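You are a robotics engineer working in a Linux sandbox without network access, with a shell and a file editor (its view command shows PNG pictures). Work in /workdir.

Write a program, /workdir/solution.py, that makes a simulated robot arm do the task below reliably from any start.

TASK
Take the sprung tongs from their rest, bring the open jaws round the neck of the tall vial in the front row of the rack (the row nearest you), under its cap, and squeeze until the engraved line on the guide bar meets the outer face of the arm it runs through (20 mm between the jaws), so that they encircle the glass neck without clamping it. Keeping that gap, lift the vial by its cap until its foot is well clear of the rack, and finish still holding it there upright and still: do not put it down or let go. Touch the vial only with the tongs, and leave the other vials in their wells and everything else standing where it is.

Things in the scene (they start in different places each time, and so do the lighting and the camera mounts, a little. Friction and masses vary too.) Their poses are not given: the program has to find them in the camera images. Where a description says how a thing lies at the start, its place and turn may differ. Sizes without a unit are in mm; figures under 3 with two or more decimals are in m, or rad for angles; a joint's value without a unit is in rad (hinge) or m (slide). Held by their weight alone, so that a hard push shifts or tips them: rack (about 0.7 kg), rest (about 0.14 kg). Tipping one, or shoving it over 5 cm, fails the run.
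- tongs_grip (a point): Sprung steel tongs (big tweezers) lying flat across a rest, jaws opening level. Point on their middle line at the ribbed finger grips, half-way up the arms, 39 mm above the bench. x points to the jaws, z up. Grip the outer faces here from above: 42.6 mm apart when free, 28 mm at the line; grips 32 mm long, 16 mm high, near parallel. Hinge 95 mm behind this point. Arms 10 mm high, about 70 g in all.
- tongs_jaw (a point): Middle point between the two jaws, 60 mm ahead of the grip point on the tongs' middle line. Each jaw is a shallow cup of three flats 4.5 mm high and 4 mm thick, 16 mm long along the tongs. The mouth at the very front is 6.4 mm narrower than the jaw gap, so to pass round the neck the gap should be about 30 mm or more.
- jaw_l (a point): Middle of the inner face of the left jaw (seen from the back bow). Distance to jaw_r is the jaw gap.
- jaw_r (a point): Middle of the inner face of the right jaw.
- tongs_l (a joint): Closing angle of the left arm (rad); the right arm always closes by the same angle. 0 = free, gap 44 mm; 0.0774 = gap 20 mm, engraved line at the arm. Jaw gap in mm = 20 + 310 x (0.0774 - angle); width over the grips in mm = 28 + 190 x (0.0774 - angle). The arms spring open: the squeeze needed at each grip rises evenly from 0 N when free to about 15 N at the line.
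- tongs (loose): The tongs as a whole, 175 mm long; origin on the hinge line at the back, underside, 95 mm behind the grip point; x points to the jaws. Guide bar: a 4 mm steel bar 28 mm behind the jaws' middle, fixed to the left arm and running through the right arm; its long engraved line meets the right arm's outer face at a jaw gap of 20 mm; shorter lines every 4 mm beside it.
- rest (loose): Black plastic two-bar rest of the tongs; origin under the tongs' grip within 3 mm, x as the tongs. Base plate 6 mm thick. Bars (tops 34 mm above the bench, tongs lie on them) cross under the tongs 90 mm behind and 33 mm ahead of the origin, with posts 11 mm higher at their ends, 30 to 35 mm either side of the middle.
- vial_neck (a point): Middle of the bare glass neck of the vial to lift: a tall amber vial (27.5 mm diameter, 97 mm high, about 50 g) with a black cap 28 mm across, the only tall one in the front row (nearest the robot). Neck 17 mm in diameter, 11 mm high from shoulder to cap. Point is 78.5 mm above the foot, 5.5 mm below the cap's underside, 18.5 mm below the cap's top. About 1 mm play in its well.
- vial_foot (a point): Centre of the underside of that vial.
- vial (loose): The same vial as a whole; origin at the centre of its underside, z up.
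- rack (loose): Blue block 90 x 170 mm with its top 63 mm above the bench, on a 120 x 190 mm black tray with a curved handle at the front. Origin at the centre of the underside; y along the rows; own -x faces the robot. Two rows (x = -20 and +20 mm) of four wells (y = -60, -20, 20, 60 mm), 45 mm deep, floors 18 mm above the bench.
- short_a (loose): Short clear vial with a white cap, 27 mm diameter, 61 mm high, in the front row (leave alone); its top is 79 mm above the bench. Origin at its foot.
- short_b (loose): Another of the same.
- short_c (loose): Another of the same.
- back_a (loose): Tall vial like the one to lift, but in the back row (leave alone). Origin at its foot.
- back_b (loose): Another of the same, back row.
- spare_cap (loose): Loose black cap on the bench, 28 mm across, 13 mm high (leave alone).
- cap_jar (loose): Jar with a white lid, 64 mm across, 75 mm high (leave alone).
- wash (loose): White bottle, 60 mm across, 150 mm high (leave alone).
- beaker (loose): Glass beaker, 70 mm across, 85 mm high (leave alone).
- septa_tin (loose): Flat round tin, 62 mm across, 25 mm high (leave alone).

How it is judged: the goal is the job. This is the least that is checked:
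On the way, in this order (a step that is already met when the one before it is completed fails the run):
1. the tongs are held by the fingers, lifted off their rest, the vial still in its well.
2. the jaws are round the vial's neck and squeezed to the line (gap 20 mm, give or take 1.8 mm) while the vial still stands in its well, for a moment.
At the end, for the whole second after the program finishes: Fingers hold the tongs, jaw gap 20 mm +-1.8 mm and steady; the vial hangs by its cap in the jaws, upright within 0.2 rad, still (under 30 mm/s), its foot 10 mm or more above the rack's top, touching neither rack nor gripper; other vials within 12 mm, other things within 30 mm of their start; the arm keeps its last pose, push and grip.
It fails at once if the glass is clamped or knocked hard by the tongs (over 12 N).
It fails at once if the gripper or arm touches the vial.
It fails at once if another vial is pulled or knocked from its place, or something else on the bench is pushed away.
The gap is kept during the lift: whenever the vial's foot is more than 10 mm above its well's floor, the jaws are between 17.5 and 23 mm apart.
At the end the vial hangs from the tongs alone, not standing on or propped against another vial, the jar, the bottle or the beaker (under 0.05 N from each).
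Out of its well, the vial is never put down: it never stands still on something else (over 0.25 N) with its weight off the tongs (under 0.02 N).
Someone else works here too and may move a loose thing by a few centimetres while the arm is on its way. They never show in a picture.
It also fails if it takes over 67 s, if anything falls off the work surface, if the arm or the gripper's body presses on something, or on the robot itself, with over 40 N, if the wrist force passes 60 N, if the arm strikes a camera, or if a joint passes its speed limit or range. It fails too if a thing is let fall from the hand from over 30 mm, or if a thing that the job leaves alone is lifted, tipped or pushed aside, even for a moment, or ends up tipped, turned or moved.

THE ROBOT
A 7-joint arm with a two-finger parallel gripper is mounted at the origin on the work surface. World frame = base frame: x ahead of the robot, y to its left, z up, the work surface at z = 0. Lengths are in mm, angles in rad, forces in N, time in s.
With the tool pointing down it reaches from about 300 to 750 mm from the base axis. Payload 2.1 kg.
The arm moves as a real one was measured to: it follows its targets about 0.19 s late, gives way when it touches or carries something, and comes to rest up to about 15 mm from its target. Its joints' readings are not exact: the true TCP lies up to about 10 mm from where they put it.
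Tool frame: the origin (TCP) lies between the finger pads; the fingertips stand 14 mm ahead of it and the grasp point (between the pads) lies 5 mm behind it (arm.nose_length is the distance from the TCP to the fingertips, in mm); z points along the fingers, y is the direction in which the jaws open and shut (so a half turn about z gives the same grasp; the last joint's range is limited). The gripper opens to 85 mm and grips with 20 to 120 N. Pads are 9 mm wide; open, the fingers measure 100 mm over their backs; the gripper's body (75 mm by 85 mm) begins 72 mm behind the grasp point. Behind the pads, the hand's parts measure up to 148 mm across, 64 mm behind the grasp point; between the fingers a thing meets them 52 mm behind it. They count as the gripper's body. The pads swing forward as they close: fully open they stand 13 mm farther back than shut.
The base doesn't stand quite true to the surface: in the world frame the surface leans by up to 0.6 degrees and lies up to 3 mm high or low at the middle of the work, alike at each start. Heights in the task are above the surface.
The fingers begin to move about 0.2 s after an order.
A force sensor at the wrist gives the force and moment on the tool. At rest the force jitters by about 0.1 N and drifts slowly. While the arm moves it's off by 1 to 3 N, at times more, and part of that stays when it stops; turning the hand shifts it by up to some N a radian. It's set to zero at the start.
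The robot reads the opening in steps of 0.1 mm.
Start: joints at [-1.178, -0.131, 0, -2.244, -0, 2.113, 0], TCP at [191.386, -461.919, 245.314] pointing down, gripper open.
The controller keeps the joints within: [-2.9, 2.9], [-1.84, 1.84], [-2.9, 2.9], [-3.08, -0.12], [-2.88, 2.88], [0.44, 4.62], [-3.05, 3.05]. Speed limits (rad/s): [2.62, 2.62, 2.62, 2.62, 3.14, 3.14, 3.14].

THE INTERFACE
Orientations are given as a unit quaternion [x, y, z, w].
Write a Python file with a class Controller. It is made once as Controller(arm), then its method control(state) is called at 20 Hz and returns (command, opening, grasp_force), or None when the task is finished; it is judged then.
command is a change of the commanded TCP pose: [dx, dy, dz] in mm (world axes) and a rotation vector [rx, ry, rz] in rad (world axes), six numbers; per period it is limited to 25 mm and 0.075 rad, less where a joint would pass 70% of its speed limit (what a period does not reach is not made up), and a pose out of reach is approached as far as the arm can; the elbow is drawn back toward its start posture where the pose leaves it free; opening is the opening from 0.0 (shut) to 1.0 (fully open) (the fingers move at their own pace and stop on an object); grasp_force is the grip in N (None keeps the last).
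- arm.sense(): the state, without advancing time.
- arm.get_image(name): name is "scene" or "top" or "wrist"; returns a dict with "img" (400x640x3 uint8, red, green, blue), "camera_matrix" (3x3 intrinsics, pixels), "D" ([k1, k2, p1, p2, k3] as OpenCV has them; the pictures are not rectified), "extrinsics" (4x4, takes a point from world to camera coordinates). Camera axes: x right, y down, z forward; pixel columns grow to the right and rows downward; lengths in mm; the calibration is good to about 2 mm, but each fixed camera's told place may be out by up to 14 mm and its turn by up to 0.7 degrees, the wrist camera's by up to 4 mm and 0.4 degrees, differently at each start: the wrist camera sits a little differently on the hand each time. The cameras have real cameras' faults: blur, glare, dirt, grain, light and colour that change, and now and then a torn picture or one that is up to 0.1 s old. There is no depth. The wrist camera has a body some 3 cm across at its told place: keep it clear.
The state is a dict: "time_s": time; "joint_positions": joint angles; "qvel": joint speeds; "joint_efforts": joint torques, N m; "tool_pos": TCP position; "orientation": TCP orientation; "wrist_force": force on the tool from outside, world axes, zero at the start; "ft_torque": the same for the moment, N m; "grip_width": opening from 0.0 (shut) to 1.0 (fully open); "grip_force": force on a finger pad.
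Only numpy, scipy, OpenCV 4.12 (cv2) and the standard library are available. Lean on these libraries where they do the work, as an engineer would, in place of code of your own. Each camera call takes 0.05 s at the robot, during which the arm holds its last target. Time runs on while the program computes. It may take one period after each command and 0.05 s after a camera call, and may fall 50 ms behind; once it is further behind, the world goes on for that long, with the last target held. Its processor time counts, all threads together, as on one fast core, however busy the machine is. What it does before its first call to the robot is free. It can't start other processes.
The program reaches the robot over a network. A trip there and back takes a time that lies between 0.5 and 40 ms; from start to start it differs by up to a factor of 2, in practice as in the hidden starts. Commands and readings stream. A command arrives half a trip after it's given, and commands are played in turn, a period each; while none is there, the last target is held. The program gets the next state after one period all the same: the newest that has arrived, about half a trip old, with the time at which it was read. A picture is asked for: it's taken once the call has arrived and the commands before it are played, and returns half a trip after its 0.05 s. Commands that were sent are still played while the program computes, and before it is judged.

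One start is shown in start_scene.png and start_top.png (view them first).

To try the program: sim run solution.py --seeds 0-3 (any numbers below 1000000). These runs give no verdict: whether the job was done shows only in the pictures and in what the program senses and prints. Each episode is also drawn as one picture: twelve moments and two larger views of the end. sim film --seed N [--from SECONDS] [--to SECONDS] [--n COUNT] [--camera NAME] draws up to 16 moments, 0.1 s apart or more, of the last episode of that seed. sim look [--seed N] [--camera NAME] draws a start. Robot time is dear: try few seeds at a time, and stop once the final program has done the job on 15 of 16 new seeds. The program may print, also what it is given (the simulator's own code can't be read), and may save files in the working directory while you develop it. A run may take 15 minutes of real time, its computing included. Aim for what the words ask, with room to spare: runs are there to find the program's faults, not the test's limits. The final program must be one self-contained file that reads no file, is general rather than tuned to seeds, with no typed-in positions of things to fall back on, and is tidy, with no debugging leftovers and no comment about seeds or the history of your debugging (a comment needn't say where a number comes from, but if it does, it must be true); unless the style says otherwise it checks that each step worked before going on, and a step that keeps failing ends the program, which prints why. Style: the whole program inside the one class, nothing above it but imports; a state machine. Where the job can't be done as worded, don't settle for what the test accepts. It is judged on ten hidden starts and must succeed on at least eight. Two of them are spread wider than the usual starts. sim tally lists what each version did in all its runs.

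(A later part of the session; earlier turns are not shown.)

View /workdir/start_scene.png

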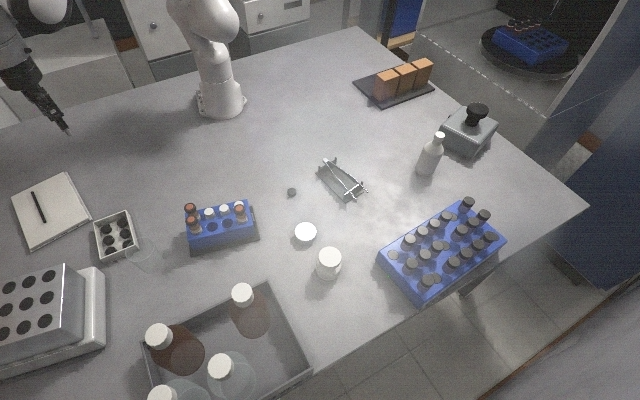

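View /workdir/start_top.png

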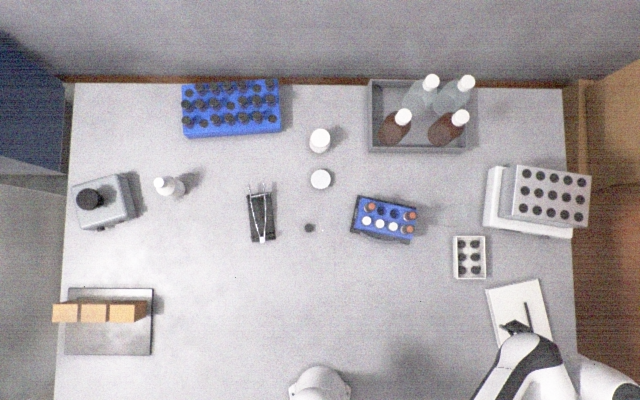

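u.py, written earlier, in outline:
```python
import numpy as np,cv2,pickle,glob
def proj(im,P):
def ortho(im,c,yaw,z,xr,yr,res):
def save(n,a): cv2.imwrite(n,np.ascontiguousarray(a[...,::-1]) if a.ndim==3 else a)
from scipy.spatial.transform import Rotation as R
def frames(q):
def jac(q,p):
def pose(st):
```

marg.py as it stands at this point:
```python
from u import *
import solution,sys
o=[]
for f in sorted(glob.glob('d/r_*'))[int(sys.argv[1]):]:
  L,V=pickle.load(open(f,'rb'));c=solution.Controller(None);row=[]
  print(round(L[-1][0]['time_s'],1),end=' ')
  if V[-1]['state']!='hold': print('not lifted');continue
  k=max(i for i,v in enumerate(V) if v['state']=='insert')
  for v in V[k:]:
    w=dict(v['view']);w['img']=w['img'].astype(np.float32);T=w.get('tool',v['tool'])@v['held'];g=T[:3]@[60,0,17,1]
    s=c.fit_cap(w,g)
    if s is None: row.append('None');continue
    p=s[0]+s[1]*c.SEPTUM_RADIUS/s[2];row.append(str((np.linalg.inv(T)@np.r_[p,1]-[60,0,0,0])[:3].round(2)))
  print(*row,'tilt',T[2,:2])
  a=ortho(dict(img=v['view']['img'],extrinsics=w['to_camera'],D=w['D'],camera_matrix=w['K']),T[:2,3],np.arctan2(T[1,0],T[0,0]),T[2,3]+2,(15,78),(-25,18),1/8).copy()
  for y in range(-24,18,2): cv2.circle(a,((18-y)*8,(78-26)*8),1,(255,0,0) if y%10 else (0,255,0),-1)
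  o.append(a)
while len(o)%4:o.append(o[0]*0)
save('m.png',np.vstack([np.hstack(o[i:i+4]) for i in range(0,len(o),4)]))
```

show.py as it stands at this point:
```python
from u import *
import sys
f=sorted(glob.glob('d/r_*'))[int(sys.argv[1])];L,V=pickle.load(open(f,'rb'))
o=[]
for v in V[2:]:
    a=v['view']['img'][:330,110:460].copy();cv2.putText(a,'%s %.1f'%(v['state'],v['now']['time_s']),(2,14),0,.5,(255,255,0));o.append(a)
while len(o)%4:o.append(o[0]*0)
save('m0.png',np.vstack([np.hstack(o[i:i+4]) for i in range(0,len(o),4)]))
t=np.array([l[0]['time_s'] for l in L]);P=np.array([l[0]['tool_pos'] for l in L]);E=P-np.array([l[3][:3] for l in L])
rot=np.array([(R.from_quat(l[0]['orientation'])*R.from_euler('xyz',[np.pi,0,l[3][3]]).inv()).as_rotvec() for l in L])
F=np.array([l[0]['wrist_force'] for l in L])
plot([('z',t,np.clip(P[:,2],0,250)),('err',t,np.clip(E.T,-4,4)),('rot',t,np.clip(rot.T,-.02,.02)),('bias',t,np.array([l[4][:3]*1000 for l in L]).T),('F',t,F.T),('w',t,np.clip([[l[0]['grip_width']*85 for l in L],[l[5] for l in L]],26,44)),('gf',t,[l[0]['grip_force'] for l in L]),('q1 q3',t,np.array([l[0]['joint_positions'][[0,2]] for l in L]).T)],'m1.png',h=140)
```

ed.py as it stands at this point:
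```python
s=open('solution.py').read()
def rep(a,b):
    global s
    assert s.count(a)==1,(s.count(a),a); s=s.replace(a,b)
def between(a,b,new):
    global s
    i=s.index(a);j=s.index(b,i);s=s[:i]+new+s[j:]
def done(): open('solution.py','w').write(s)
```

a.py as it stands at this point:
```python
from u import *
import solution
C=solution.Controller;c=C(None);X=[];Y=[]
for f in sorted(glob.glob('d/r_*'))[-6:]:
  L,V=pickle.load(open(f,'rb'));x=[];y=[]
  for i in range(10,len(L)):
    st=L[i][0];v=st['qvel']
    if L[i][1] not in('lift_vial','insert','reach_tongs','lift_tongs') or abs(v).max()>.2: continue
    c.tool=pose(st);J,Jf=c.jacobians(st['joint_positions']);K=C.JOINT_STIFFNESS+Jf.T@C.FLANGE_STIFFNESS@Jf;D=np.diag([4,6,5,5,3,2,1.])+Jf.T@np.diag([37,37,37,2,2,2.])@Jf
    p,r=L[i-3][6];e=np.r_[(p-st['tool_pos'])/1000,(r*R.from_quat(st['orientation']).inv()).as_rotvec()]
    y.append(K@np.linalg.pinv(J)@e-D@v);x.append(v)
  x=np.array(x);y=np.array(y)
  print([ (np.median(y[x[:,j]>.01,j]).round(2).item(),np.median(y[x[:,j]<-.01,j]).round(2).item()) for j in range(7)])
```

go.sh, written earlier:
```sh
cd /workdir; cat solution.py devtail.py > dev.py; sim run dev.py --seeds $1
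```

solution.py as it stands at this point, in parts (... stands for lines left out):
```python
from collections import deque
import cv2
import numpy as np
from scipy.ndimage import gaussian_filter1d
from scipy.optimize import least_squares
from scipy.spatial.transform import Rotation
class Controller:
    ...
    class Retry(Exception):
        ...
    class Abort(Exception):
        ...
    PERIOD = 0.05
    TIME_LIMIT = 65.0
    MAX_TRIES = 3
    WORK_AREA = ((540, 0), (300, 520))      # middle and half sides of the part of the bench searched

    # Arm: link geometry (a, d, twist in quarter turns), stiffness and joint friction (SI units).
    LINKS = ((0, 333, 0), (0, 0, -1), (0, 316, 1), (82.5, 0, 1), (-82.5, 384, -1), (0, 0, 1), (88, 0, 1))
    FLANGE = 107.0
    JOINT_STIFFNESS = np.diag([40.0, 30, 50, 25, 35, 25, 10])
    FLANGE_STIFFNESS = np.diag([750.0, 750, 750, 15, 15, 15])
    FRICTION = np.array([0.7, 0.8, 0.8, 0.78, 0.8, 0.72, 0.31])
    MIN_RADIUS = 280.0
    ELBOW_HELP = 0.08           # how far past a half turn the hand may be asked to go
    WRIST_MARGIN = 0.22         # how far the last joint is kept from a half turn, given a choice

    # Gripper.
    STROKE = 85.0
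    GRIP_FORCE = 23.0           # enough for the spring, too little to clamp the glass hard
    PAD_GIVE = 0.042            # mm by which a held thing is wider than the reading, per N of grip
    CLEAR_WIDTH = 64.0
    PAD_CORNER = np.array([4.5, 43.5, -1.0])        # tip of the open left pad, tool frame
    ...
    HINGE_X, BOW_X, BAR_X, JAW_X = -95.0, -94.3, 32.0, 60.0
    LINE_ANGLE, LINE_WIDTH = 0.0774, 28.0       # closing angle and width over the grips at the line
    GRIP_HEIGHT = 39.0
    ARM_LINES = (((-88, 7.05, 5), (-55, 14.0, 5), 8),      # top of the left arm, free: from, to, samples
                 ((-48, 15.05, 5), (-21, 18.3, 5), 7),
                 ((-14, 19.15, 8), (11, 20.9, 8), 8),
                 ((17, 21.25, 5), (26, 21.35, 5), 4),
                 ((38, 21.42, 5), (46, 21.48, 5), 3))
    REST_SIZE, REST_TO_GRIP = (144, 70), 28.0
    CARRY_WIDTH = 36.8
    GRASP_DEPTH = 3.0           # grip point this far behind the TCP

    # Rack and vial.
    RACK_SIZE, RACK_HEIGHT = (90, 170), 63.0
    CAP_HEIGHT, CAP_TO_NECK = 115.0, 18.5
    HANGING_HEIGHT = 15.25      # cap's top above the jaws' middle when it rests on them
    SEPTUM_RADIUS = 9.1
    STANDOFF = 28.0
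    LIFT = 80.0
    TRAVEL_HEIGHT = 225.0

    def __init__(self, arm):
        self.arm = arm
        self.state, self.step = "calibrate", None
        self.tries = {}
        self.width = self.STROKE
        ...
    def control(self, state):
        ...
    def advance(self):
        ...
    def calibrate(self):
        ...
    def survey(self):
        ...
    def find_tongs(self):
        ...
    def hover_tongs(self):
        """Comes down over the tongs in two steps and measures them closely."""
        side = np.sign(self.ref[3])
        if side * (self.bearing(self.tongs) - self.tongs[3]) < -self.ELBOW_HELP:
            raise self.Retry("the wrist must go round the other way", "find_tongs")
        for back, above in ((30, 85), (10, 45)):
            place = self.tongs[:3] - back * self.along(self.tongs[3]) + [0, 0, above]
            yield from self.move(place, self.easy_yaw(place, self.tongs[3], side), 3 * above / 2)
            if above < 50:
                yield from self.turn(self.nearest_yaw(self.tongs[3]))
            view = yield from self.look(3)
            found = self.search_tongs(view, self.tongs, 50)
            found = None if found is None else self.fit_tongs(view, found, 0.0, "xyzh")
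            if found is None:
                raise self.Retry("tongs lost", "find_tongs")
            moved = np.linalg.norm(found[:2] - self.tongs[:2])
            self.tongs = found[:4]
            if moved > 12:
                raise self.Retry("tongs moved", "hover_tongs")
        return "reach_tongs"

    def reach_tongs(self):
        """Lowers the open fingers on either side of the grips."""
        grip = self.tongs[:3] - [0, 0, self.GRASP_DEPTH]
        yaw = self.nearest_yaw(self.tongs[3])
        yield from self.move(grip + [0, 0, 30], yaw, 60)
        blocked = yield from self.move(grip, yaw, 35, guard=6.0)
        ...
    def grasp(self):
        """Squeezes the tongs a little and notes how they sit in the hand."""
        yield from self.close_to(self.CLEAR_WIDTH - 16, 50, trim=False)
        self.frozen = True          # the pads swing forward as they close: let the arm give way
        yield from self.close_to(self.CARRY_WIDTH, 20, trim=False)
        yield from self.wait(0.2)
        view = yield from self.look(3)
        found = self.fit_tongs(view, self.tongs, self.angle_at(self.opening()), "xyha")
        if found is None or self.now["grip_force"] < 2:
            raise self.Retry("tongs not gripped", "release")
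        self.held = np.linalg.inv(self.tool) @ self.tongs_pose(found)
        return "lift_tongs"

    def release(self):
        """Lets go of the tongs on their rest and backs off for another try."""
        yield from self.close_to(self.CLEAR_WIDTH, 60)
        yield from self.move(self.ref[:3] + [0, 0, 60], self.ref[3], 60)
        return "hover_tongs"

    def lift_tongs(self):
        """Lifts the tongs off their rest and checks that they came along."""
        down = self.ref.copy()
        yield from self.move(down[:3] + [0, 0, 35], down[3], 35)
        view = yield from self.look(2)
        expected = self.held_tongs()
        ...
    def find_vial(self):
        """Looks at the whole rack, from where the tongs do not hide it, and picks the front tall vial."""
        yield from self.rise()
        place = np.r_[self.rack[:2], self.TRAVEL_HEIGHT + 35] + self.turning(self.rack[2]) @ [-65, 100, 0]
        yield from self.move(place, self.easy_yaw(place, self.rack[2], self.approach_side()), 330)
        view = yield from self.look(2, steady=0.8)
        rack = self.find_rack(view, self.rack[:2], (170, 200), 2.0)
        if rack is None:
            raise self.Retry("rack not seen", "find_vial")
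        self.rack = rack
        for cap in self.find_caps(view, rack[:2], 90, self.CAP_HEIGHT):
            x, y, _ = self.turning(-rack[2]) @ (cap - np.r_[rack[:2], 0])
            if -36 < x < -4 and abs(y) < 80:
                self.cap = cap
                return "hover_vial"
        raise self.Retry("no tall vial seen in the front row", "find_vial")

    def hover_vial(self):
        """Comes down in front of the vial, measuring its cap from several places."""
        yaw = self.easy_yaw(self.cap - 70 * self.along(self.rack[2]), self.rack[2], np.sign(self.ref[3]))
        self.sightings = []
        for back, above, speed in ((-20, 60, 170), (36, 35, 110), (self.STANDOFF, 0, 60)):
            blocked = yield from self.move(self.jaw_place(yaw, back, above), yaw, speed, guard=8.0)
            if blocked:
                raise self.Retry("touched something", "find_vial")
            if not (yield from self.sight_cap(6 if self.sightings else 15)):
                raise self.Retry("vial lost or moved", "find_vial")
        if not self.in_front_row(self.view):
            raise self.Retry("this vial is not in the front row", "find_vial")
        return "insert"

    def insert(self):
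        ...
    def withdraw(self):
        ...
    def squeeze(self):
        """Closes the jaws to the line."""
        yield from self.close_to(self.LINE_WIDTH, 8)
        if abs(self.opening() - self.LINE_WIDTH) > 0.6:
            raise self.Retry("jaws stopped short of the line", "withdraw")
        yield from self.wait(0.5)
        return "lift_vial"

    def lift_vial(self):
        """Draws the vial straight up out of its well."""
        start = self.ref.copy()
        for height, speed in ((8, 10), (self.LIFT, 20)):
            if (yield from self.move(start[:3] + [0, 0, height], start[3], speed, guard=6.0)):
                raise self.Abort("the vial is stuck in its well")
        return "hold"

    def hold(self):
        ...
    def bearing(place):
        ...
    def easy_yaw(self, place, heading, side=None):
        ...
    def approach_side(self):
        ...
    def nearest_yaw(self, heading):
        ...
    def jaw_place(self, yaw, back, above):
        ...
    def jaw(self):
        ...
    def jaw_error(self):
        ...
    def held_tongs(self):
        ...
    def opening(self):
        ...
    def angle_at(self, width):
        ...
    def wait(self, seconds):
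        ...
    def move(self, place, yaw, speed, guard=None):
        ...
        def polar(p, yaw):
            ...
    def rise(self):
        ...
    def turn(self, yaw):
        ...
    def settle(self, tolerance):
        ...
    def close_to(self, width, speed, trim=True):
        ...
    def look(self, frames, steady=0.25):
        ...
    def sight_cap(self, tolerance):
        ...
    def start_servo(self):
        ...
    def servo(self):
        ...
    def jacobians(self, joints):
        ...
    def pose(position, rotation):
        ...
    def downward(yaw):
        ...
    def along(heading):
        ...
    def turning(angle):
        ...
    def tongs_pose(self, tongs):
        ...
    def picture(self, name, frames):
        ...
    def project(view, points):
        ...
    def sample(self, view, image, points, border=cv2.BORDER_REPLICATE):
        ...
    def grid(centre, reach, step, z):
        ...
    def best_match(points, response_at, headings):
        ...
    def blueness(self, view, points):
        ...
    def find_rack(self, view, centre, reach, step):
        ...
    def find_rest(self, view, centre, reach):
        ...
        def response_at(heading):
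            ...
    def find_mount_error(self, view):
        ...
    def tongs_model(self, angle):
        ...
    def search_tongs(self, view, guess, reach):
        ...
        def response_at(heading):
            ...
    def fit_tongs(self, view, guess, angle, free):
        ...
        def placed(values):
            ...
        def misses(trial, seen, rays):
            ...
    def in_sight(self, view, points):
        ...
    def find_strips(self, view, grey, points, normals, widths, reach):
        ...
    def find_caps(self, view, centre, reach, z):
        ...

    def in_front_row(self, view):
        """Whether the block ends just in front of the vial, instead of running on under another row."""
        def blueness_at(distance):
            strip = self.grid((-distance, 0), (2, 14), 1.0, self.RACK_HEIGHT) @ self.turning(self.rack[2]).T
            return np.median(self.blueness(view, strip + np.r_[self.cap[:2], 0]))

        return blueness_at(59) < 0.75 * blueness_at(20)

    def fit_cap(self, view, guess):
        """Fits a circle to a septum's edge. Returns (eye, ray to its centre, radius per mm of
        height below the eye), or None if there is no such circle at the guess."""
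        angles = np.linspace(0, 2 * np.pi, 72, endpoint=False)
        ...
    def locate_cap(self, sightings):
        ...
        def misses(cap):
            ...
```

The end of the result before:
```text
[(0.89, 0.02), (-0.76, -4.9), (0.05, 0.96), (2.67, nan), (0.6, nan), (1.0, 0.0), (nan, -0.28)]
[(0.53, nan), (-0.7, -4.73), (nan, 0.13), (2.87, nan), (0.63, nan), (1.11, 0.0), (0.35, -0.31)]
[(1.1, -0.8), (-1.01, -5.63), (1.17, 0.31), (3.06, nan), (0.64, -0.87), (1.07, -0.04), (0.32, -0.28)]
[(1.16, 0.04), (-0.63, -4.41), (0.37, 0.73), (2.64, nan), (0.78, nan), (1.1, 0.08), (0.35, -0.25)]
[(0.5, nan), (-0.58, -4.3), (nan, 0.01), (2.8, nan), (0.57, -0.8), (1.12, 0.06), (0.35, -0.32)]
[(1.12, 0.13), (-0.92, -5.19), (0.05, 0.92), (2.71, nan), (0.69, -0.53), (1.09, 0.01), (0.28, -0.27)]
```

```bash
cd /workdir; sed -i 's/FRICTION = np.array(\[0.7, 0.8, 0.8, 0.78, 0.8, 0.72, 0.31\])/FRICTION = np.array([0.7, 1.7, 0.7, 1.0, 0.75, 0.58, 0.31])/' solution.py
cat > stat.py <<'E'
from u import *
import sys
for f in sorted(glob.glob('d/r_*'))[int(sys.argv[1]):]:
  L,V=pickle.load(open(f,'rb'));S=np.array([l[1] for l in L]);E=np.array([l[0]['tool_pos']-l[3][:3] for l in L]);F=np.array([l[0]['wrist_force'] for l in L])
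  o='%.1f '%L[-1][0]['time_s']
  for s in('reach_tongs','insert','squeeze','lift_vial'):
    m=S==s
    if m.any(): o+='| %s t %.1f exy %.1f ez %.1f dF %.1f '%(s[:6],m.sum()*.05,np.linalg.norm(E[m][8:,:2],axis=1).max(),abs(E[m][8:,2]).max(),np.linalg.norm(F[m]-F[m][0],axis=1).max())
  Q=np.array([l[0]['joint_positions'] for l in L]);print(o,'q7 %.3f q4 %.2f'%(abs(Q[:,6]).max(),Q[:,3].min()),'drack',(V[-1]['rack']-V[3]['rack'])[:2].round(),'dtongs',(V[-1]['tongs']-V[2]['tongs'])[:2].round())
E
mv stat.py st.py; python3 st.py -6
bash go.sh 59,104,105,106 > o.txt; grep -v '^      ' o.txt | grep -E 'seed.*(ran|stop)|peaks|going|stopped|Trace|Error|done'; python3 marg.py -4; python3 st.py -4; python3 show.py -1
```

View /workdir/m1.png

```text
38.6 | reach_ t 2.3 exy 3.1 ez 3.3 dF 1.1 | insert t 5.9 exy 2.3 ez 0.8 dF 0.8 | squeez t 2.5 exy 0.5 ez 0.1 dF 0.6 | lift_v t 4.7 exy 1.0 ez 4.0 dF 1.3  q7 2.926 q4 -2.43 drack [ -4. -18.] dtongs [-3. -2.]
41.5 | reach_ t 2.4 exy 2.2 ez 3.9 dF 1.4 | insert t 6.6 exy 2.3 ez 0.8 dF 0.8 | squeez t 2.5 exy 0.2 ez 0.2 dF 0.3 | lift_v t 4.7 exy 1.0 ez 3.5 dF 1.4  q7 2.663 q4 -2.45 drack [ 9. 14.] dtongs [-1. 17.]
42.3 | reach_ t 2.1 exy 3.0 ez 4.0 dF 1.1 | insert t 7.2 exy 3.0 ez 1.4 dF 0.8 | squeez t 2.5 exy 0.3 ez 0.5 dF 0.2 | lift_v t 4.7 exy 1.0 ez 2.5 dF 1.1  q7 3.030 q4 -2.25 drack [-4. -4.] dtongs [-14.  -7.]
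44.5 | reach_ t 2.1 exy 2.8 ez 3.9 dF 1.2 | insert t 7.2 exy 2.3 ez 0.5 dF 0.7 | squeez t 2.5 exy 0.3 ez 0.0 dF 0.2 | lift_v t 4.7 exy 0.9 ez 4.1 dF 1.5  q7 2.887 q4 -2.69 drack [  0. -10.] dtongs [3. 3.]
43.1 | reach_ t 2.3 exy 2.3 ez 3.5 dF 1.0 | insert t 8.6 exy 2.2 ez 0.7 dF 0.9 | squeez t 2.5 exy 0.2 ez 0.3 dF 0.2 | lift_v t 4.7 exy 0.8 ez 2.1 dF 1.0  q7 2.683 q4 -2.65 drack [ -6. -12.] dtongs [-18. -19.]
41.6 | reach_ t 2.2 exy 3.3 ez 3.7 dF 0.9 | insert t 5.2 exy 2.4 ez 0.8 dF 1.0 | squeez t 2.5 exy 0.0 ez 0.0 dF 0.3 | lift_v t 4.7 exy 1.1 ez 3.9 dF 1.3  q7 2.804 q4 -2.31 drack [ -3. -40.] dtongs [  6. -20.]
seed 59: ran (38.76 s, 0.46 s of it while the program computed)
  peaks (forces smoothed over 0.04 s; joint_speed as a share of its limit): {'wrist_N': 2.36, 'joint_speed': 0.36}
    37.3 done w 28.14/27.15 F 15.3 q7 2.644 [-0.27 -3.68 -1.16]
seed 104: ran (40.08 s, 0.38 s of it while the program computed)
  peaks (forces smoothed over 0.04 s; joint_speed as a share of its limit): {'wrist_N': 1.93, 'joint_speed': 0.51}
    38.6 done w 28.13/27.16 F 15.1 q7 -2.513 [-1.07 -0.4  -1.47]
seed 105: ran (41.58 s, 0.39 s of it while the program computed)
  peaks (forces smoothed over 0.04 s; joint_speed as a share of its limit): {'wrist_N': 2.52, 'joint_speed': 0.5}
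    40.1 done w 28.13/27.16 F 15.1 q7 -2.891 [ 1.32 -3.08 -1.26]
seed 106: ran (43.23 s, 0.37 s of it while the program computed)
  peaks (forces smoothed over 0.04 s; joint_speed as a share of its limit): {'wrist_N': 2.11, 'joint_speed': 0.38}
    41.8 done w 28.12/27.17 F 14.9 q7 2.938 [ 1.41 -2.   -0.99]
37.3 [ 0.25 -0.04 17.96] [ 0.19  1.06 13.25] [ 0.19  1.05 13.3 ] tilt [0.002 0.004]
38.6 [ 0.37 -0.88 18.36] [ 0.58  0.36 14.89] [ 0.58  0.36 14.86] tilt [0.001 0.001]
40.1 [ 0.01 -0.89 18.53] [ 0.7   0.29 13.72] [ 0.7   0.29 13.71] tilt [0.001 0.001]
41.8 [-0.11  0.27 17.89] [ 0.15  0.4  14.73] [ 0.15  0.39 14.74] tilt [-0.     0.003]
37.3 | reach_ t 2.1 exy 2.5 ez 3.2 dF 1.1 | insert t 3.7 exy 1.8 ez 0.3 dF 0.7 | squeez t 2.5 exy 0.4 ez 0.1 dF 0.5 | lift_v t 4.7 exy 1.5 ez 1.3 dF 1.2  q7 2.977 q4 -2.87 drack [-2. -1.] dtongs [8. 6.]
38.6 | reach_ t 2.1 exy 1.7 ez 2.3 dF 1.2 | insert t 3.5 exy 1.2 ez 0.4 dF 0.7 | squeez t 2.5 exy 0.5 ez 0.1 dF 0.3 | lift_v t 4.7 exy 0.9 ez 1.9 dF 1.3  q7 2.566 q4 -2.36 drack [26. -9.] dtongs [ 11. -15.]
40.1 | reach_ t 2.3 exy 1.9 ez 2.6 dF 1.2 | insert t 5.5 exy 0.9 ez 0.4 dF 0.9 | squeez t 2.5 exy 0.4 ez 0.1 dF 0.3 | lift_v t 4.7 exy 0.8 ez 1.4 dF 1.3  q7 2.914 q4 -2.57 drack [ -8. -23.] dtongs [-15. -33.]
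41.8 | reach_ t 2.1 exy 2.5 ez 3.2 dF 0.9 | insert t 4.8 exy 1.0 ez 0.5 dF 0.7 | squeez t 2.5 exy 0.5 ez 0.0 dF 0.2 | lift_v t 4.7 exy 1.5 ez 1.4 dF 1.5  q7 2.938 q4 -2.48 drack [ 3. -7.] dtongs [ 2. 12.]
```

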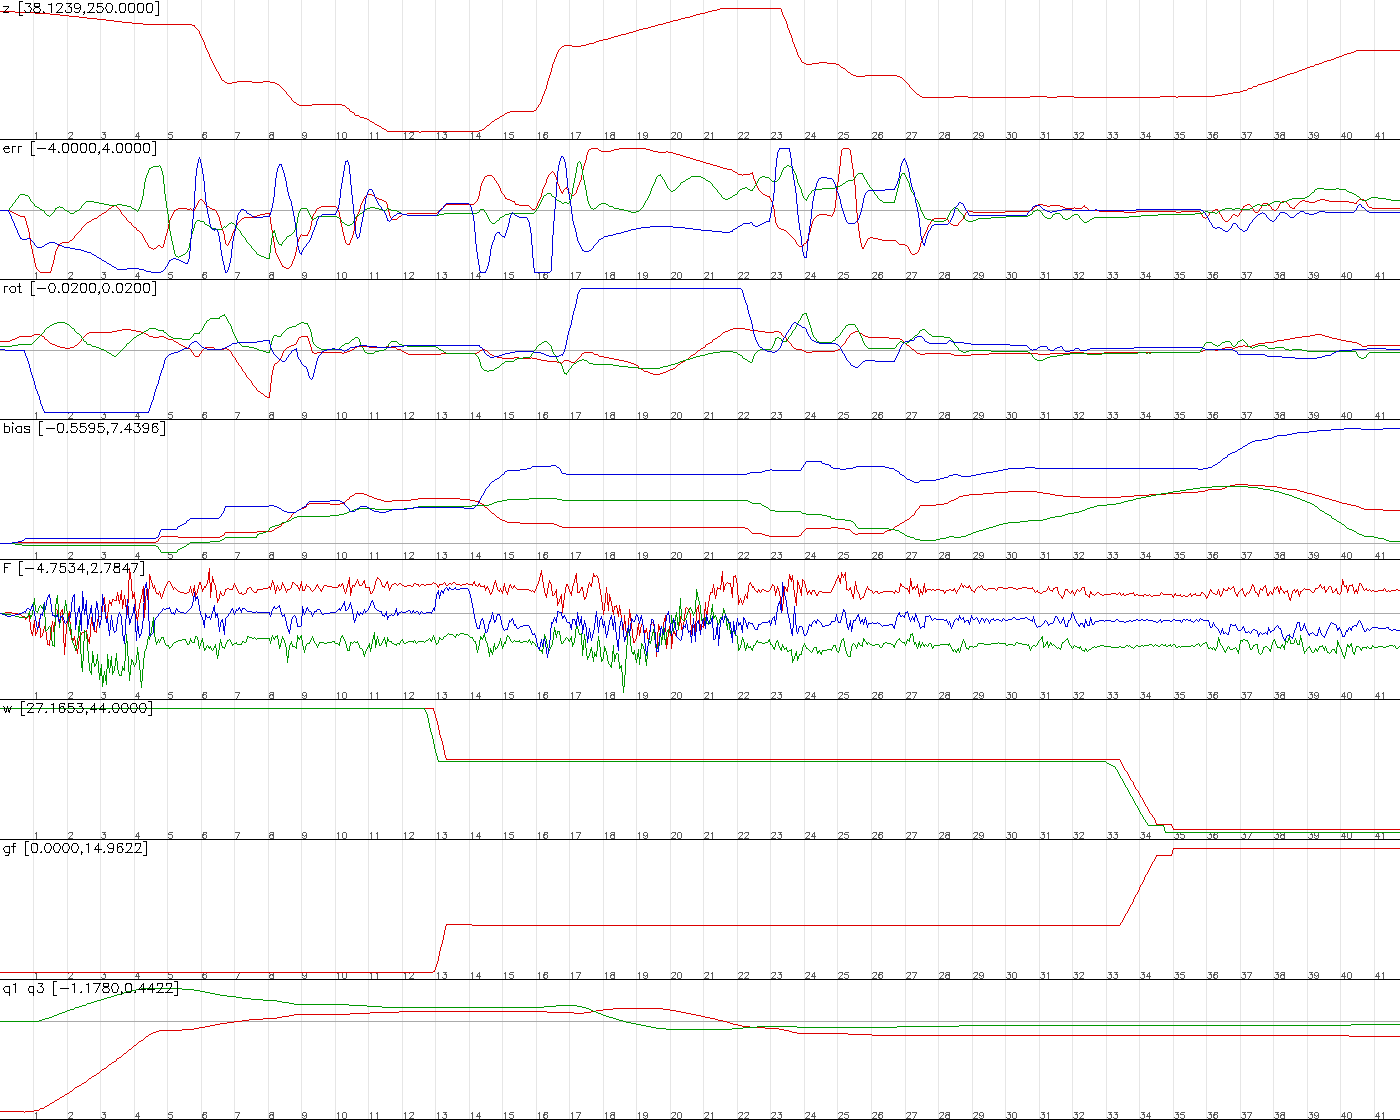

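```bash
cd /workdir; python3 - <<'E'
from ed import *
rep('''        if not self.in_front_row(self.view):
            raise self.Retry("this vial is not in the front row", "find_vial")
''','''            if back > 0 and not self.in_front_row(self.view):
                raise self.Retry("this vial is not in the front row", "find_vial")
''')
done()
E
cat > a.py <<'E'
from u import *
import solution
for f in sorted(glob.glob('d/r_*')):
  L,V=pickle.load(open(f,'rb'));c=solution.Controller(None);o=[]
  for v in [v for v in V if v['state']=='hover_vial'][1:3]:
    w=v['view'];w['img']=w['img'].astype(np.float32);c.rack=v['rack']
    for d in (59,20,19-40+40):
      s=c.grid((-d,0),(2,14),1.,63.)@c.turning(c.rack[2]).T;o.append(np.median(c.blueness(w,s+np.r_[v['cap'][:2],0])))
    o.pop()
  v=[v for v in V if v['state']=='find_vial'][-1];w=v['view'];w['img']=w['img'].astype(np.float32)
  # strip contrast of the tongs in the lift check
  v=[v for v in V if v['state']=='lift_tongs'][-1];w=v['view'];w['img']=w['img'].astype(np.float32);c.tool=v['tool'];c.now=v['now'];c.held=v['held'];c.width=36
  r=c.fit_tongs(w,c.held_tongs(),c.angle_at(c.opening()),'xyha');P,N,W=c.tongs_model(r[4]);T=c.turning(r[3]).T;P=P@T+r[:3];off,S=c.find_strips(w,w['img'].mean(2),P,N@T,W,1.);m=c.in_sight(w,P)
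  print(np.round(o,2),'lift fit',(abs(off[m])<.4).sum(),m.sum(),np.percentile(S[m],[10,50]).round(),(r[:2]-c.held_tongs()[:2]).round(2))
E
python3 a.py
cat > fault.py <<'E'

Dev=Controller
class Controller(Dev):
    def once(s,k):
        s.__dict__.setdefault('did',set())
        if k in s.did: return False
        s.did.add(k);return True
    def hover_tongs(s):
        if s.once(1): s.A=s.rack[0]<440; s.tongs=s.tongs+[25,-28,0,.1]*np.array(s.A)
        return (yield from super().hover_tongs())
    def reach_tongs(s):
        if not s.A and s.once(2): s.tongs=s.tongs+[0,7,0,0]
        return (yield from super().reach_tongs())
    def hover_vial(s):
        if s.A and s.once(3): s.cap=s.cap+40*s.along(s.rack[2])
        return (yield from super().hover_vial())
    def squeeze(s):
        if not s.A and s.once(4):
            yield from s.close_to(31,8); raise s.Retry('injected','withdraw')
        return (yield from super().squeeze())
E
cat solution.py devtail.py fault.py > devf.py; sim run devf.py --seeds 59,70 | grep -v '^      '; python3 marg.py -2
```

```text
[0.04 0.4  0.04 0.39] lift fit 21 24 [ 9. 27.] [-0.04 -0.18]
[0.   0.41 0.   0.41] lift fit 24 24 [62. 76.] [-0.17  0.05]
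[0.01 0.37 0.01 0.35] lift fit 27 27 [43. 71.] [ 0.04 -0.19]
[-0.    0.41 -0.    0.41] lift fit 20 24 [ 1. 51.] [-0.07  0.08]
[-0.02  0.32 -0.    0.31] lift fit 26 26 [29. 50.] [-0.15  0.02]
[0.02 0.41 0.02 0.42] lift fit 26 26 [42. 73.] [-0.12 -0.08]
[0.02 0.39 0.01 0.38] lift fit 27 27 [27. 44.] [-0.18 -0.04]
[-0.02  0.32  0.01  0.31] lift fit 28 28 [30. 49.] [-0.14  0.02]
[-0.01  0.4  -0.01  0.41] lift fit 21 26 [12. 28.] [ 0.19 -0.04]
[-0.02  0.15 -0.02  0.18] lift fit 33 34 [ 6. 39.] [-0.01 -0.12]
[0.01 0.37 0.01 0.36] lift fit 19 24 [ 1. 57.] [0.06 0.23]
[0.01 0.36 0.01 0.35] lift fit 26 26 [43. 76.] [ 0.06 -0.26]
[0.02 0.42 0.01 0.43] lift fit 24 26 [14. 23.] [ 0.36 -0.19]
[0.02 0.34 0.02 0.34] lift fit 26 26 [35. 75.] [ 0.01 -0.23]
[-0.01  0.33 -0.01  0.33] lift fit 23 24 [ 49. 101.] [-0.12 -0.08]
seed 59: ran (66.35 s, 0.57 s of it while the program computed)
  peaks (forces smoothed over 0.04 s; joint_speed as a share of its limit): {'wrist_N': 2.78, 'joint_speed': 0.36}
  printed:
    0.0 calibrate w 84.98/85.00 F 0.0 q7 -0.000 [0. 0. 0.]
    0.3 survey w 84.98/85.00 F 0.0 q7 0.000 [ 0.15 -0.09  0.01]
    0.7 find_tongs w 84.98/64.00 F 0.0 q7 -0.000 [-0.22 -0.1   0.05]
    4.6 hover_tongs w 63.95/64.00 F 0.0 q7 2.834 [ 0.88 -2.09  0.11]
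    hover_tongs: tongs moved; going on from 'hover_tongs'
    10.4 reach_tongs w 63.95/64.00 F 0.0 q7 2.817 [ 0.95 -2.4   0.15]
    12.7 grasp w 63.95/61.71 F 0.0 q7 2.820 [ 1.02 -2.47  0.22]
    14.4 lift_tongs w 37.20/36.80 F 5.8 q7 2.820 [ 0.42 -2.25  2.56]
    16.2 find_vial w 37.19/36.80 F 5.6 q7 2.815 [ 0.97 -2.38 -0.7 ]
    20.1 hover_vial w 37.19/36.80 F 5.6 q7 2.978 [ 0.02 -3.53 -0.55]
    26.1 insert w 37.19/36.80 F 5.6 q7 2.666 [-0.28 -3.82 -0.9 ]
    32.2 squeeze w 37.18/36.40 F 5.5 q7 2.683 [-0.13 -3.68 -0.7 ]
    squeeze: jaws stopped short of the line; going on from 'withdraw'
    34.0 withdraw w 32.31/28.73 F 22.7 q7 2.683 [-0.2  -3.13  0.54]
    36.6 find_vial w 36.95/36.54 F 5.8 q7 2.666 [-0.22 -3.31 -0.73]
    39.3 hover_vial w 36.94/36.54 F 5.8 q7 2.830 [ 0.09 -3.54 -0.63]
    45.0 insert w 36.94/36.54 F 5.8 q7 2.602 [-0.15 -3.41 -0.57]
    50.3 squeeze w 36.94/36.15 F 5.8 q7 2.626 [-0.18 -3.67 -0.66]
    squeeze: jaws stopped short of the line; going on from 'withdraw'
    52.0 withdraw w 31.56/28.73 F 22.7 q7 2.626 [-0.3  -3.43 -0.29]
    54.6 find_vial w 36.94/36.54 F 5.8 q7 2.605 [-0.48 -3.49 -0.75]
    57.3 hover_vial w 36.94/36.54 F 5.8 q7 2.818 [ 0.01 -3.57 -0.6 ]
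    62.9 insert w 36.94/36.54 F 5.8 q7 2.610 [-0.13 -3.61 -0.84]
    stopped in state 'insert': out of time
seed 70: ran (63.49 s, 0.54 s of it while the program computed)
  peaks (forces smoothed over 0.04 s; joint_speed as a share of its limit): {'wrist_N': 2.05, 'joint_speed': 0.31}
  printed:
    0.0 calibrate w 84.98/85.00 F 0.0 q7 -0.000 [0. 0. 0.]
    0.3 survey w 84.98/85.00 F 0.0 q7 0.000 [ 0.1  -0.02 -0.02]
    0.8 find_tongs w 84.98/64.00 F 0.0 q7 -0.000 [ 0.16  0.08 -0.16]
    4.8 hover_tongs w 63.95/64.00 F 0.0 q7 -2.860 [ 0.58 -2.08 -0.22]
    8.9 reach_tongs w 63.95/64.00 F 0.0 q7 -2.860 [ 0.3  -1.55 -0.14]
    reach_tongs: tongs not between the fingers; going on from 'release'
    11.2 release w 63.95/64.00 F 0.0 q7 -2.856 [ 0.28 -1.23 -0.15]
    13.0 hover_tongs w 63.95/64.00 F 0.0 q7 -2.873 [-0.01 -2.09 -0.01]
    16.1 reach_tongs w 63.95/64.00 F 0.0 q7 -2.886 [ 0.13 -1.58 -0.2 ]
    18.4 grasp w 63.95/61.71 F 0.0 q7 -2.886 [ 0.34 -1.51  0.47]
    20.1 lift_tongs w 37.19/36.80 F 5.6 q7 -2.886 [ 0.31 -1.47  1.42]
    21.8 find_vial w 37.18/36.80 F 5.6 q7 -2.891 [ 0.29 -1.72 -1.06]
    26.1 hover_vial w 37.18/36.80 F 5.6 q7 -2.644 [ 0.35 -0.93 -0.84]
    31.7 insert w 37.18/36.80 F 5.6 q7 -2.882 [ 0.53 -0.97 -0.65]
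    37.2 squeeze w 37.18/36.41 F 5.6 q7 -2.890 [ 0.29 -1.28 -0.78]
    squeeze: injected; going on from 'withdraw'
    39.0 withdraw w 31.10/31.03 F 11.8 q7 -2.890 [ 0.37 -1.16 -0.74]
    41.5 find_vial w 36.95/36.54 F 5.8 q7 -2.889 [ 0.28 -1.28 -0.94]
    44.0 hover_vial w 36.95/36.54 F 5.8 q7 -2.680 [ 0.62 -1.17 -1.1 ]
    49.5 insert w 36.95/36.54 F 5.8 q7 -2.900 [ 0.44 -1.12 -0.81]
    53.3 squeeze w 36.95/36.15 F 5.8 q7 -2.907 [ 0.34 -1.12 -0.66]
    56.0 lift_vial w 28.12/27.16 F 15.0 q7 -2.908 [ 0.41 -1.23 -0.76]
    60.6 hold w 28.12/27.16 F 14.9 q7 -2.909 [ 0.59 -0.71 -1.2 ]
    62.0 done w 28.12/27.16 F 14.9 q7 -2.909 [ 0.39 -0.95 -1.39]
seed 59 drawn, picture: /workdir/pics/film_23_59.png
seed 70 drawn, picture: /workdir/pics/film_23_70.png
2 run
62.0 [-0.15 -0.27 18.24] [-0.08  0.42 14.2 ] [-0.08  0.41 14.21] tilt [0. 0.]
65.0 not lifted
```

```bash
cd /workdir; python3 show.py -1; python3 - <<'E'
from u import *
L,V=pickle.load(open(sorted(glob.glob('d/r_*'))[-1],'rb'))
for v in V: print(v['state'],round(v['now']['time_s'],1),v['cap'],v['rack'],v['tongs'],None if v['held'] is None else v['held'][:3,3])
a=cv2.imread('m0.png');cv2.imwrite('m0.png',a[660:1980])
E
```

View /workdir/m0.png

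View /workdir/m1.png

```text
calibrate 0.0 None None None None
survey 0.3 None None None None
find_tongs 4.6 None [ 398.322 -159.333   -0.069] [577.416 202.038  39.      0.7  ] None
hover_tongs 7.0 None [ 398.322 -159.333   -0.069] [612.416 175.288  39.      0.775] None
hover_tongs 8.6 None [ 398.322 -159.333   -0.069] [585.751 205.873  38.353   0.676] None
hover_tongs 10.4 None [ 398.322 -159.333   -0.069] [586.167 206.474  39.88    0.676] None
reach_tongs 12.7 None [ 398.322 -159.333   -0.069] [586.059 207.301  40.007   0.677] None
grasp 14.4 None [ 398.322 -159.333   -0.069] [585.833 208.397  40.007   0.677] None
lift_tongs 16.2 None [ 398.322 -159.333   -0.069] [585.833 208.397  40.007   0.677] [-0.258  1.272 -2.451]
find_vial 20.1 None [ 398.322 -159.333   -0.069] [585.833 208.397  40.007   0.677] [-0.258  1.272 -2.451]
hover_vial 22.5 [ 412.46  -223.344  115.   ] [ 396.598 -161.022   -0.083] [585.833 208.397  40.007   0.677] [-0.258  1.272 -2.451]
hover_vial 24.5 [ 412.283 -218.215  114.732] [ 396.598 -161.022   -0.083] [585.833 208.397  40.007   0.677] [-0.258  1.272 -2.451]
hover_vial 26.1 [ 413.084 -217.181  115.489] [ 396.598 -161.022   -0.083] [585.833 208.397  40.007   0.677] [-0.258  1.272 -2.451]
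insert 28.7 [ 413.628 -216.266  115.258] [ 396.598 -161.022   -0.083] [585.833 208.397  40.007   0.677] [-0.258  1.272 -2.451]
insert 32.2 [ 413.605 -216.319  114.99 ] [ 396.598 -161.022   -0.083] [585.833 208.397  40.007   0.677] [-0.258  1.272 -2.451]
find_vial 39.3 [ 413.328 -216.522  114.943] [ 396.598 -161.022   -0.083] [585.833 208.397  40.007   0.677] [-0.258  1.272 -2.451]
hover_vial 41.6 [ 372.107 -219.653  115.   ] [ 396.107 -160.653   -0.074] [585.833 208.397  40.007   0.677] [-0.258  1.272 -2.451]
hover_vial 43.3 [ 372.319 -215.225  115.138] [ 396.107 -160.653   -0.074] [585.833 208.397  40.007   0.677] [-0.258  1.272 -2.451]
hover_vial 45.0 [ 372.926 -214.164  115.907] [ 396.107 -160.653   -0.074] [585.833 208.397  40.007   0.677] [-0.258  1.272 -2.451]
insert 46.7 [ 373.551 -213.338  115.743] [ 396.107 -160.653   -0.074] [585.833 208.397  40.007   0.677] [-0.258  1.272 -2.451]
insert 50.3 [ 373.595 -213.335  115.474] [ 396.107 -160.653   -0.074] [585.833 208.397  40.007   0.677] [-0.258  1.272 -2.451]
find_vial 57.3 [ 373.466 -213.508  115.252] [ 396.107 -160.653   -0.074] [585.833 208.397  40.007   0.677] [-0.258  1.272 -2.451]
hover_vial 59.6 [ 371.852 -219.715  115.   ] [ 395.852 -160.715   -0.083] [585.833 208.397  40.007   0.677] [-0.258  1.272 -2.451]
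hover_vial 61.3 [ 372.356 -215.218  115.224] [ 395.852 -160.715   -0.083] [585.833 208.397  40.007   0.677] [-0.258  1.272 -2.451]
hover_vial 62.9 [ 372.94  -214.17   115.855] [ 395.852 -160.715   -0.083] [585.833 208.397  40.007   0.677] [-0.258  1.272 -2.451]
```

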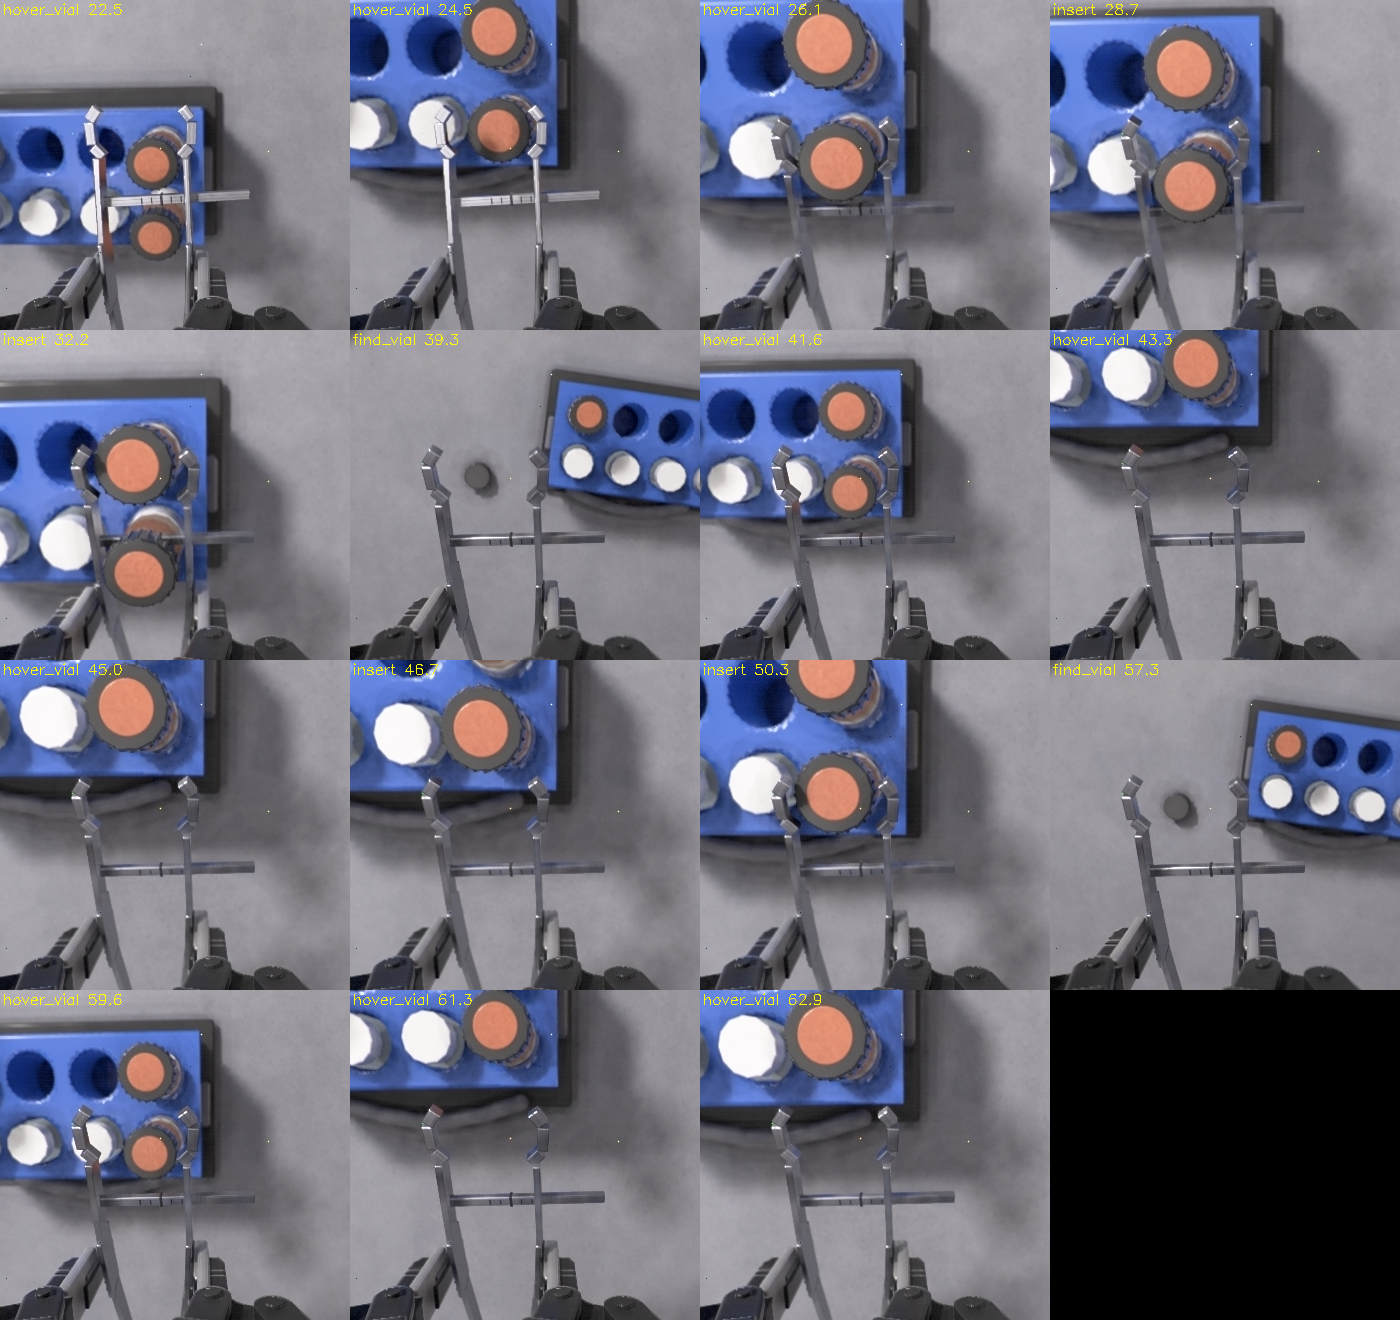

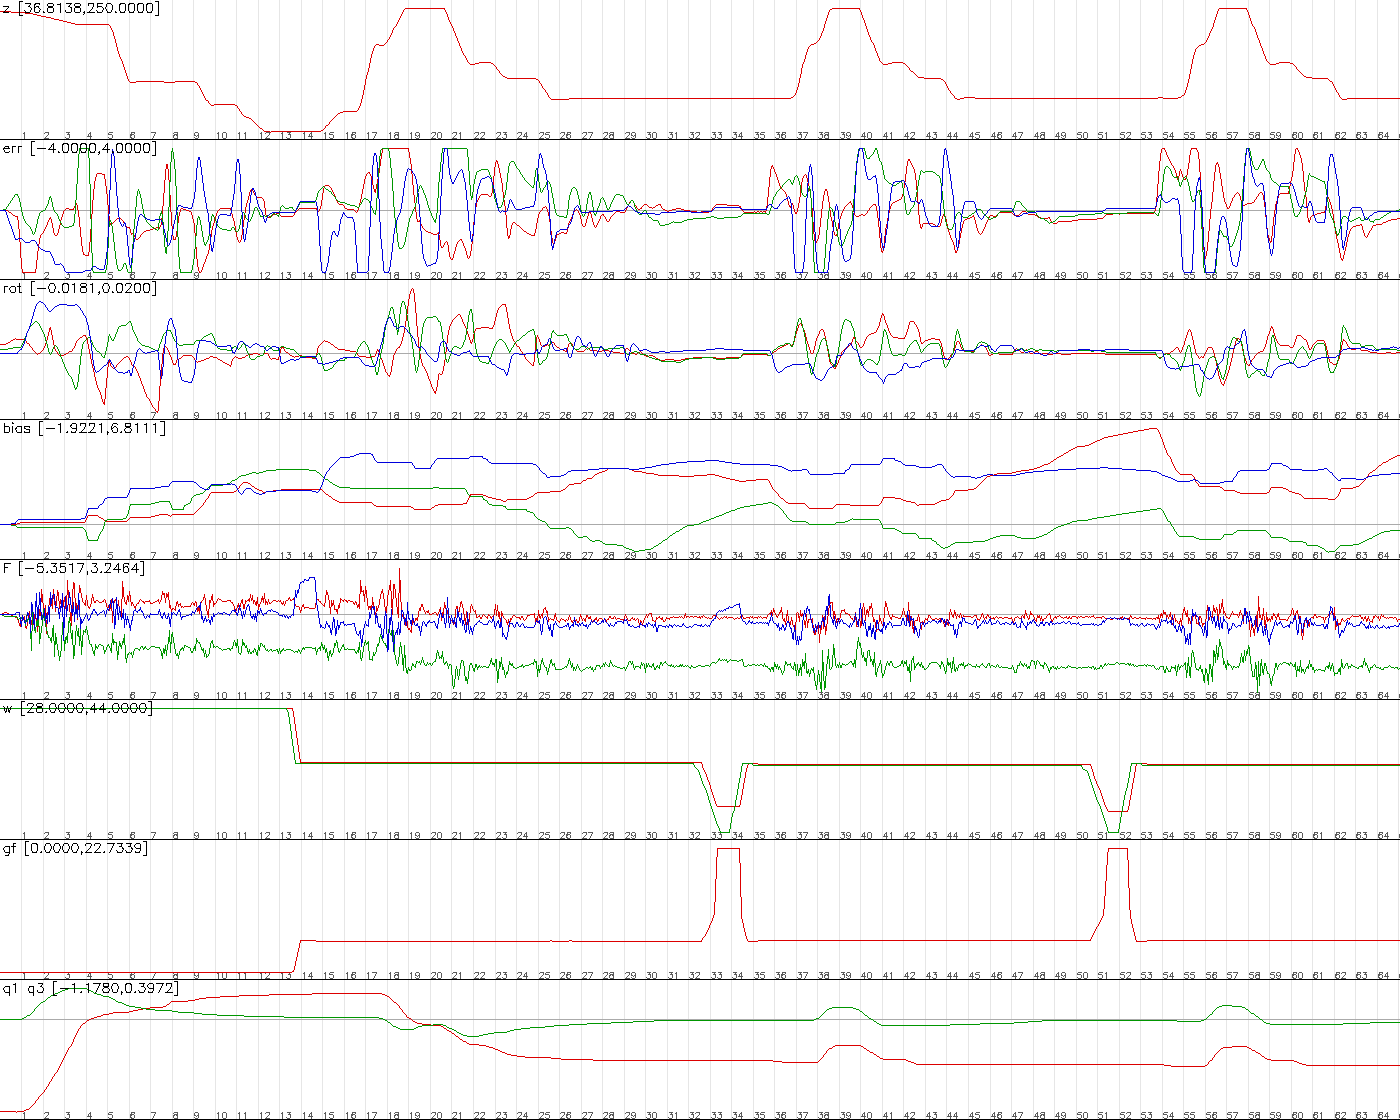

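```bash
cd /workdir; python3 - <<'E'
from ed import *
rep("(2, 14), 1.0, self.RACK_HEIGHT)","(2, 50), 1.0, self.RACK_HEIGHT)")
rep("return np.median(self.blueness(view, strip + np.r_[self.cap[:2], 0]))","return np.percentile(self.blueness(view, strip + np.r_[self.cap[:2], 0]), 85)")
rep("blueness_at(59) < 0.75 *","blueness_at(59) < 0.7 *")
rep('''"jaws stopped short of the line", "withdraw")''','''"jaws stopped short of the line", "change_height")''')
rep('''    def lift_vial(self):''','''    def change_height(self):
        """The jaws met the cap or the shoulder, so they sit higher or lower in the hand than
        measured: opens them and moves to another height."""
        yield from self.close_to(self.CARRY_WIDTH, 20, trim=False)
        yield from self.wait(0.3)
        self.held[2, 3] -= self.HEIGHT_STEPS[self.tries["squeeze"] - 1]
        if (yield from self.move(self.jaw_place(self.ref[3], 0, 0), self.ref[3], 14, guard=3.0)):
            raise self.Abort("the jaws are caught on the vial")
        yield from self.settle(0.5)
        return "squeeze"

    def lift_vial(self):''')
rep("    STANDOFF = 28.0\n","    STANDOFF = 28.0\n    HEIGHT_STEPS = (5.0, -10.0, 15.0)       # how much lower each new try at the squeeze is made\n")
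done()
E
cat > a.py <<'E'
from u import *
import solution
for f in sorted(glob.glob('d/r_*')):
  L,V=pickle.load(open(f,'rb'));c=solution.Controller(None);o=[]
  for v in [v for v in V if v['state']=='hover_vial'][1:3]:
    w=v['view'];w['img']=w['img'].astype(np.float32);c.rack=v['rack'];c.cap=v['cap']
    for d in (59,20):
      s=c.grid((-d,0),(2,50),1.,63.)@c.turning(c.rack[2]).T;o.append(np.percentile(c.blueness(w,s+np.r_[v['cap'][:2],0]),85))
    o.append(c.in_front_row(w))
  print(np.round(o,2))
E
python3 a.py
cat > fault.py <<'E'

Dev=Controller
class Controller(Dev):
    def once(s,k):
        s.__dict__.setdefault('did',set())
        if k in s.did: return False
        s.did.add(k);return True
    def hover_vial(s):
        if s.once(3): s.cap=s.cap+40*s.along(s.rack[2]); s.held[2,3]+=6
        return (yield from super().hover_vial())
E
cat solution.py devtail.py fault.py > devf.py; sim run devf.py --seeds 59 | grep -v '^      '; python3 marg.py -1
```

```text
[0.04 0.4  1.   0.04 0.4  1.  ]
[0.   0.41 1.   0.   0.41 1.  ]
[0.02 0.37 1.   0.02 0.36 1.  ]
[-0.    0.42  1.    0.    0.41  1.  ]
[0.01 0.33 1.   0.03 0.33 1.  ]
[0.02 0.41 1.   0.02 0.42 1.  ]
[0.02 0.4  1.   0.02 0.4  1.  ]
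[0.   0.33 1.   0.04 0.33 1.  ]
[-0.01  0.44  1.   -0.01  0.43  1.  ]
[-0.01  0.17  1.   -0.    0.2   1.  ]
[0.01 0.37 1.   0.01 0.36 1.  ]
[0.02 0.37 1.   0.02 0.36 1.  ]
[0.02 0.44 1.   0.02 0.45 1.  ]
[0.02 0.36 1.   0.02 0.36 1.  ]
[ 0.    0.35  1.   -0.01  0.34  1.  ]
[0.   0.41 1.   0.   0.41 1.  ]
[0.41 0.38 0.   0.38 0.38 0.  ]
seed 59: ran (49.82 s, 0.39 s of it while the program computed)
  peaks (forces smoothed over 0.04 s; joint_speed as a share of its limit): {'wrist_N': 2.33, 'joint_speed': 0.36}
  printed:
    0.0 calibrate w 84.98/85.00 F 0.0 q7 -0.000 [0. 0. 0.]
    0.3 survey w 84.98/85.00 F 0.0 q7 0.000 [ 0.15 -0.09  0.01]
    0.6 find_tongs w 84.98/64.00 F 0.0 q7 0.000 [-0.19 -0.09  0.02]
    4.5 hover_tongs w 63.95/64.00 F 0.0 q7 2.834 [ 0.99 -2.29  0.01]
    8.4 reach_tongs w 63.95/64.00 F 0.0 q7 2.832 [ 0.76 -2.39 -0.07]
    10.8 grasp w 63.95/61.71 F 0.0 q7 2.829 [ 0.52 -2.32 -0.02]
    12.4 lift_tongs w 37.20/36.80 F 5.8 q7 2.823 [ 0.25 -2.16  2.46]
    14.3 find_vial w 37.19/36.80 F 5.6 q7 2.814 [ 0.93 -2.22 -0.35]
    18.1 hover_vial w 37.18/36.80 F 5.6 q7 2.977 [ 0.25 -3.23 -0.74]
    hover_vial: this vial is not in the front row; going on from 'find_vial'
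    22.6 find_vial w 37.18/36.80 F 5.6 q7 2.683 [-0.   -3.68 -0.62]
    25.2 hover_vial w 37.18/36.80 F 5.6 q7 2.842 [ 0.13 -3.52 -0.81]
    30.7 insert w 37.19/36.80 F 5.6 q7 2.614 [-0.26 -3.59 -0.75]
    36.7 squeeze w 37.19/36.40 F 5.6 q7 2.635 [-0.35 -3.64 -0.72]
    squeeze: jaws stopped short of the line; going on from 'change_height'
    38.4 change_height w 32.93/28.98 F 22.8 q7 2.635 [-0.39 -3.7  -0.3 ]
    39.8 squeeze w 37.06/36.40 F 5.7 q7 2.635 [-0.34 -3.61 -1.11]
    42.3 lift_vial w 28.14/27.15 F 15.3 q7 2.635 [-0.19 -3.47 -0.43]
    47.0 hold w 28.14/27.15 F 15.4 q7 2.637 [ 0.06 -3.47 -1.22]
    48.4 done w 28.14/27.15 F 15.4 q7 2.637 [-0.31 -3.68 -1.04]
seed 59 drawn, picture: /workdir/pics/film_24_59.png
1 run
48.4 [ 0.02  0.41 12.82] [ 0.13  1.12 14.19] [ 0.13  1.13 14.12] tilt [0.002 0.005]
```

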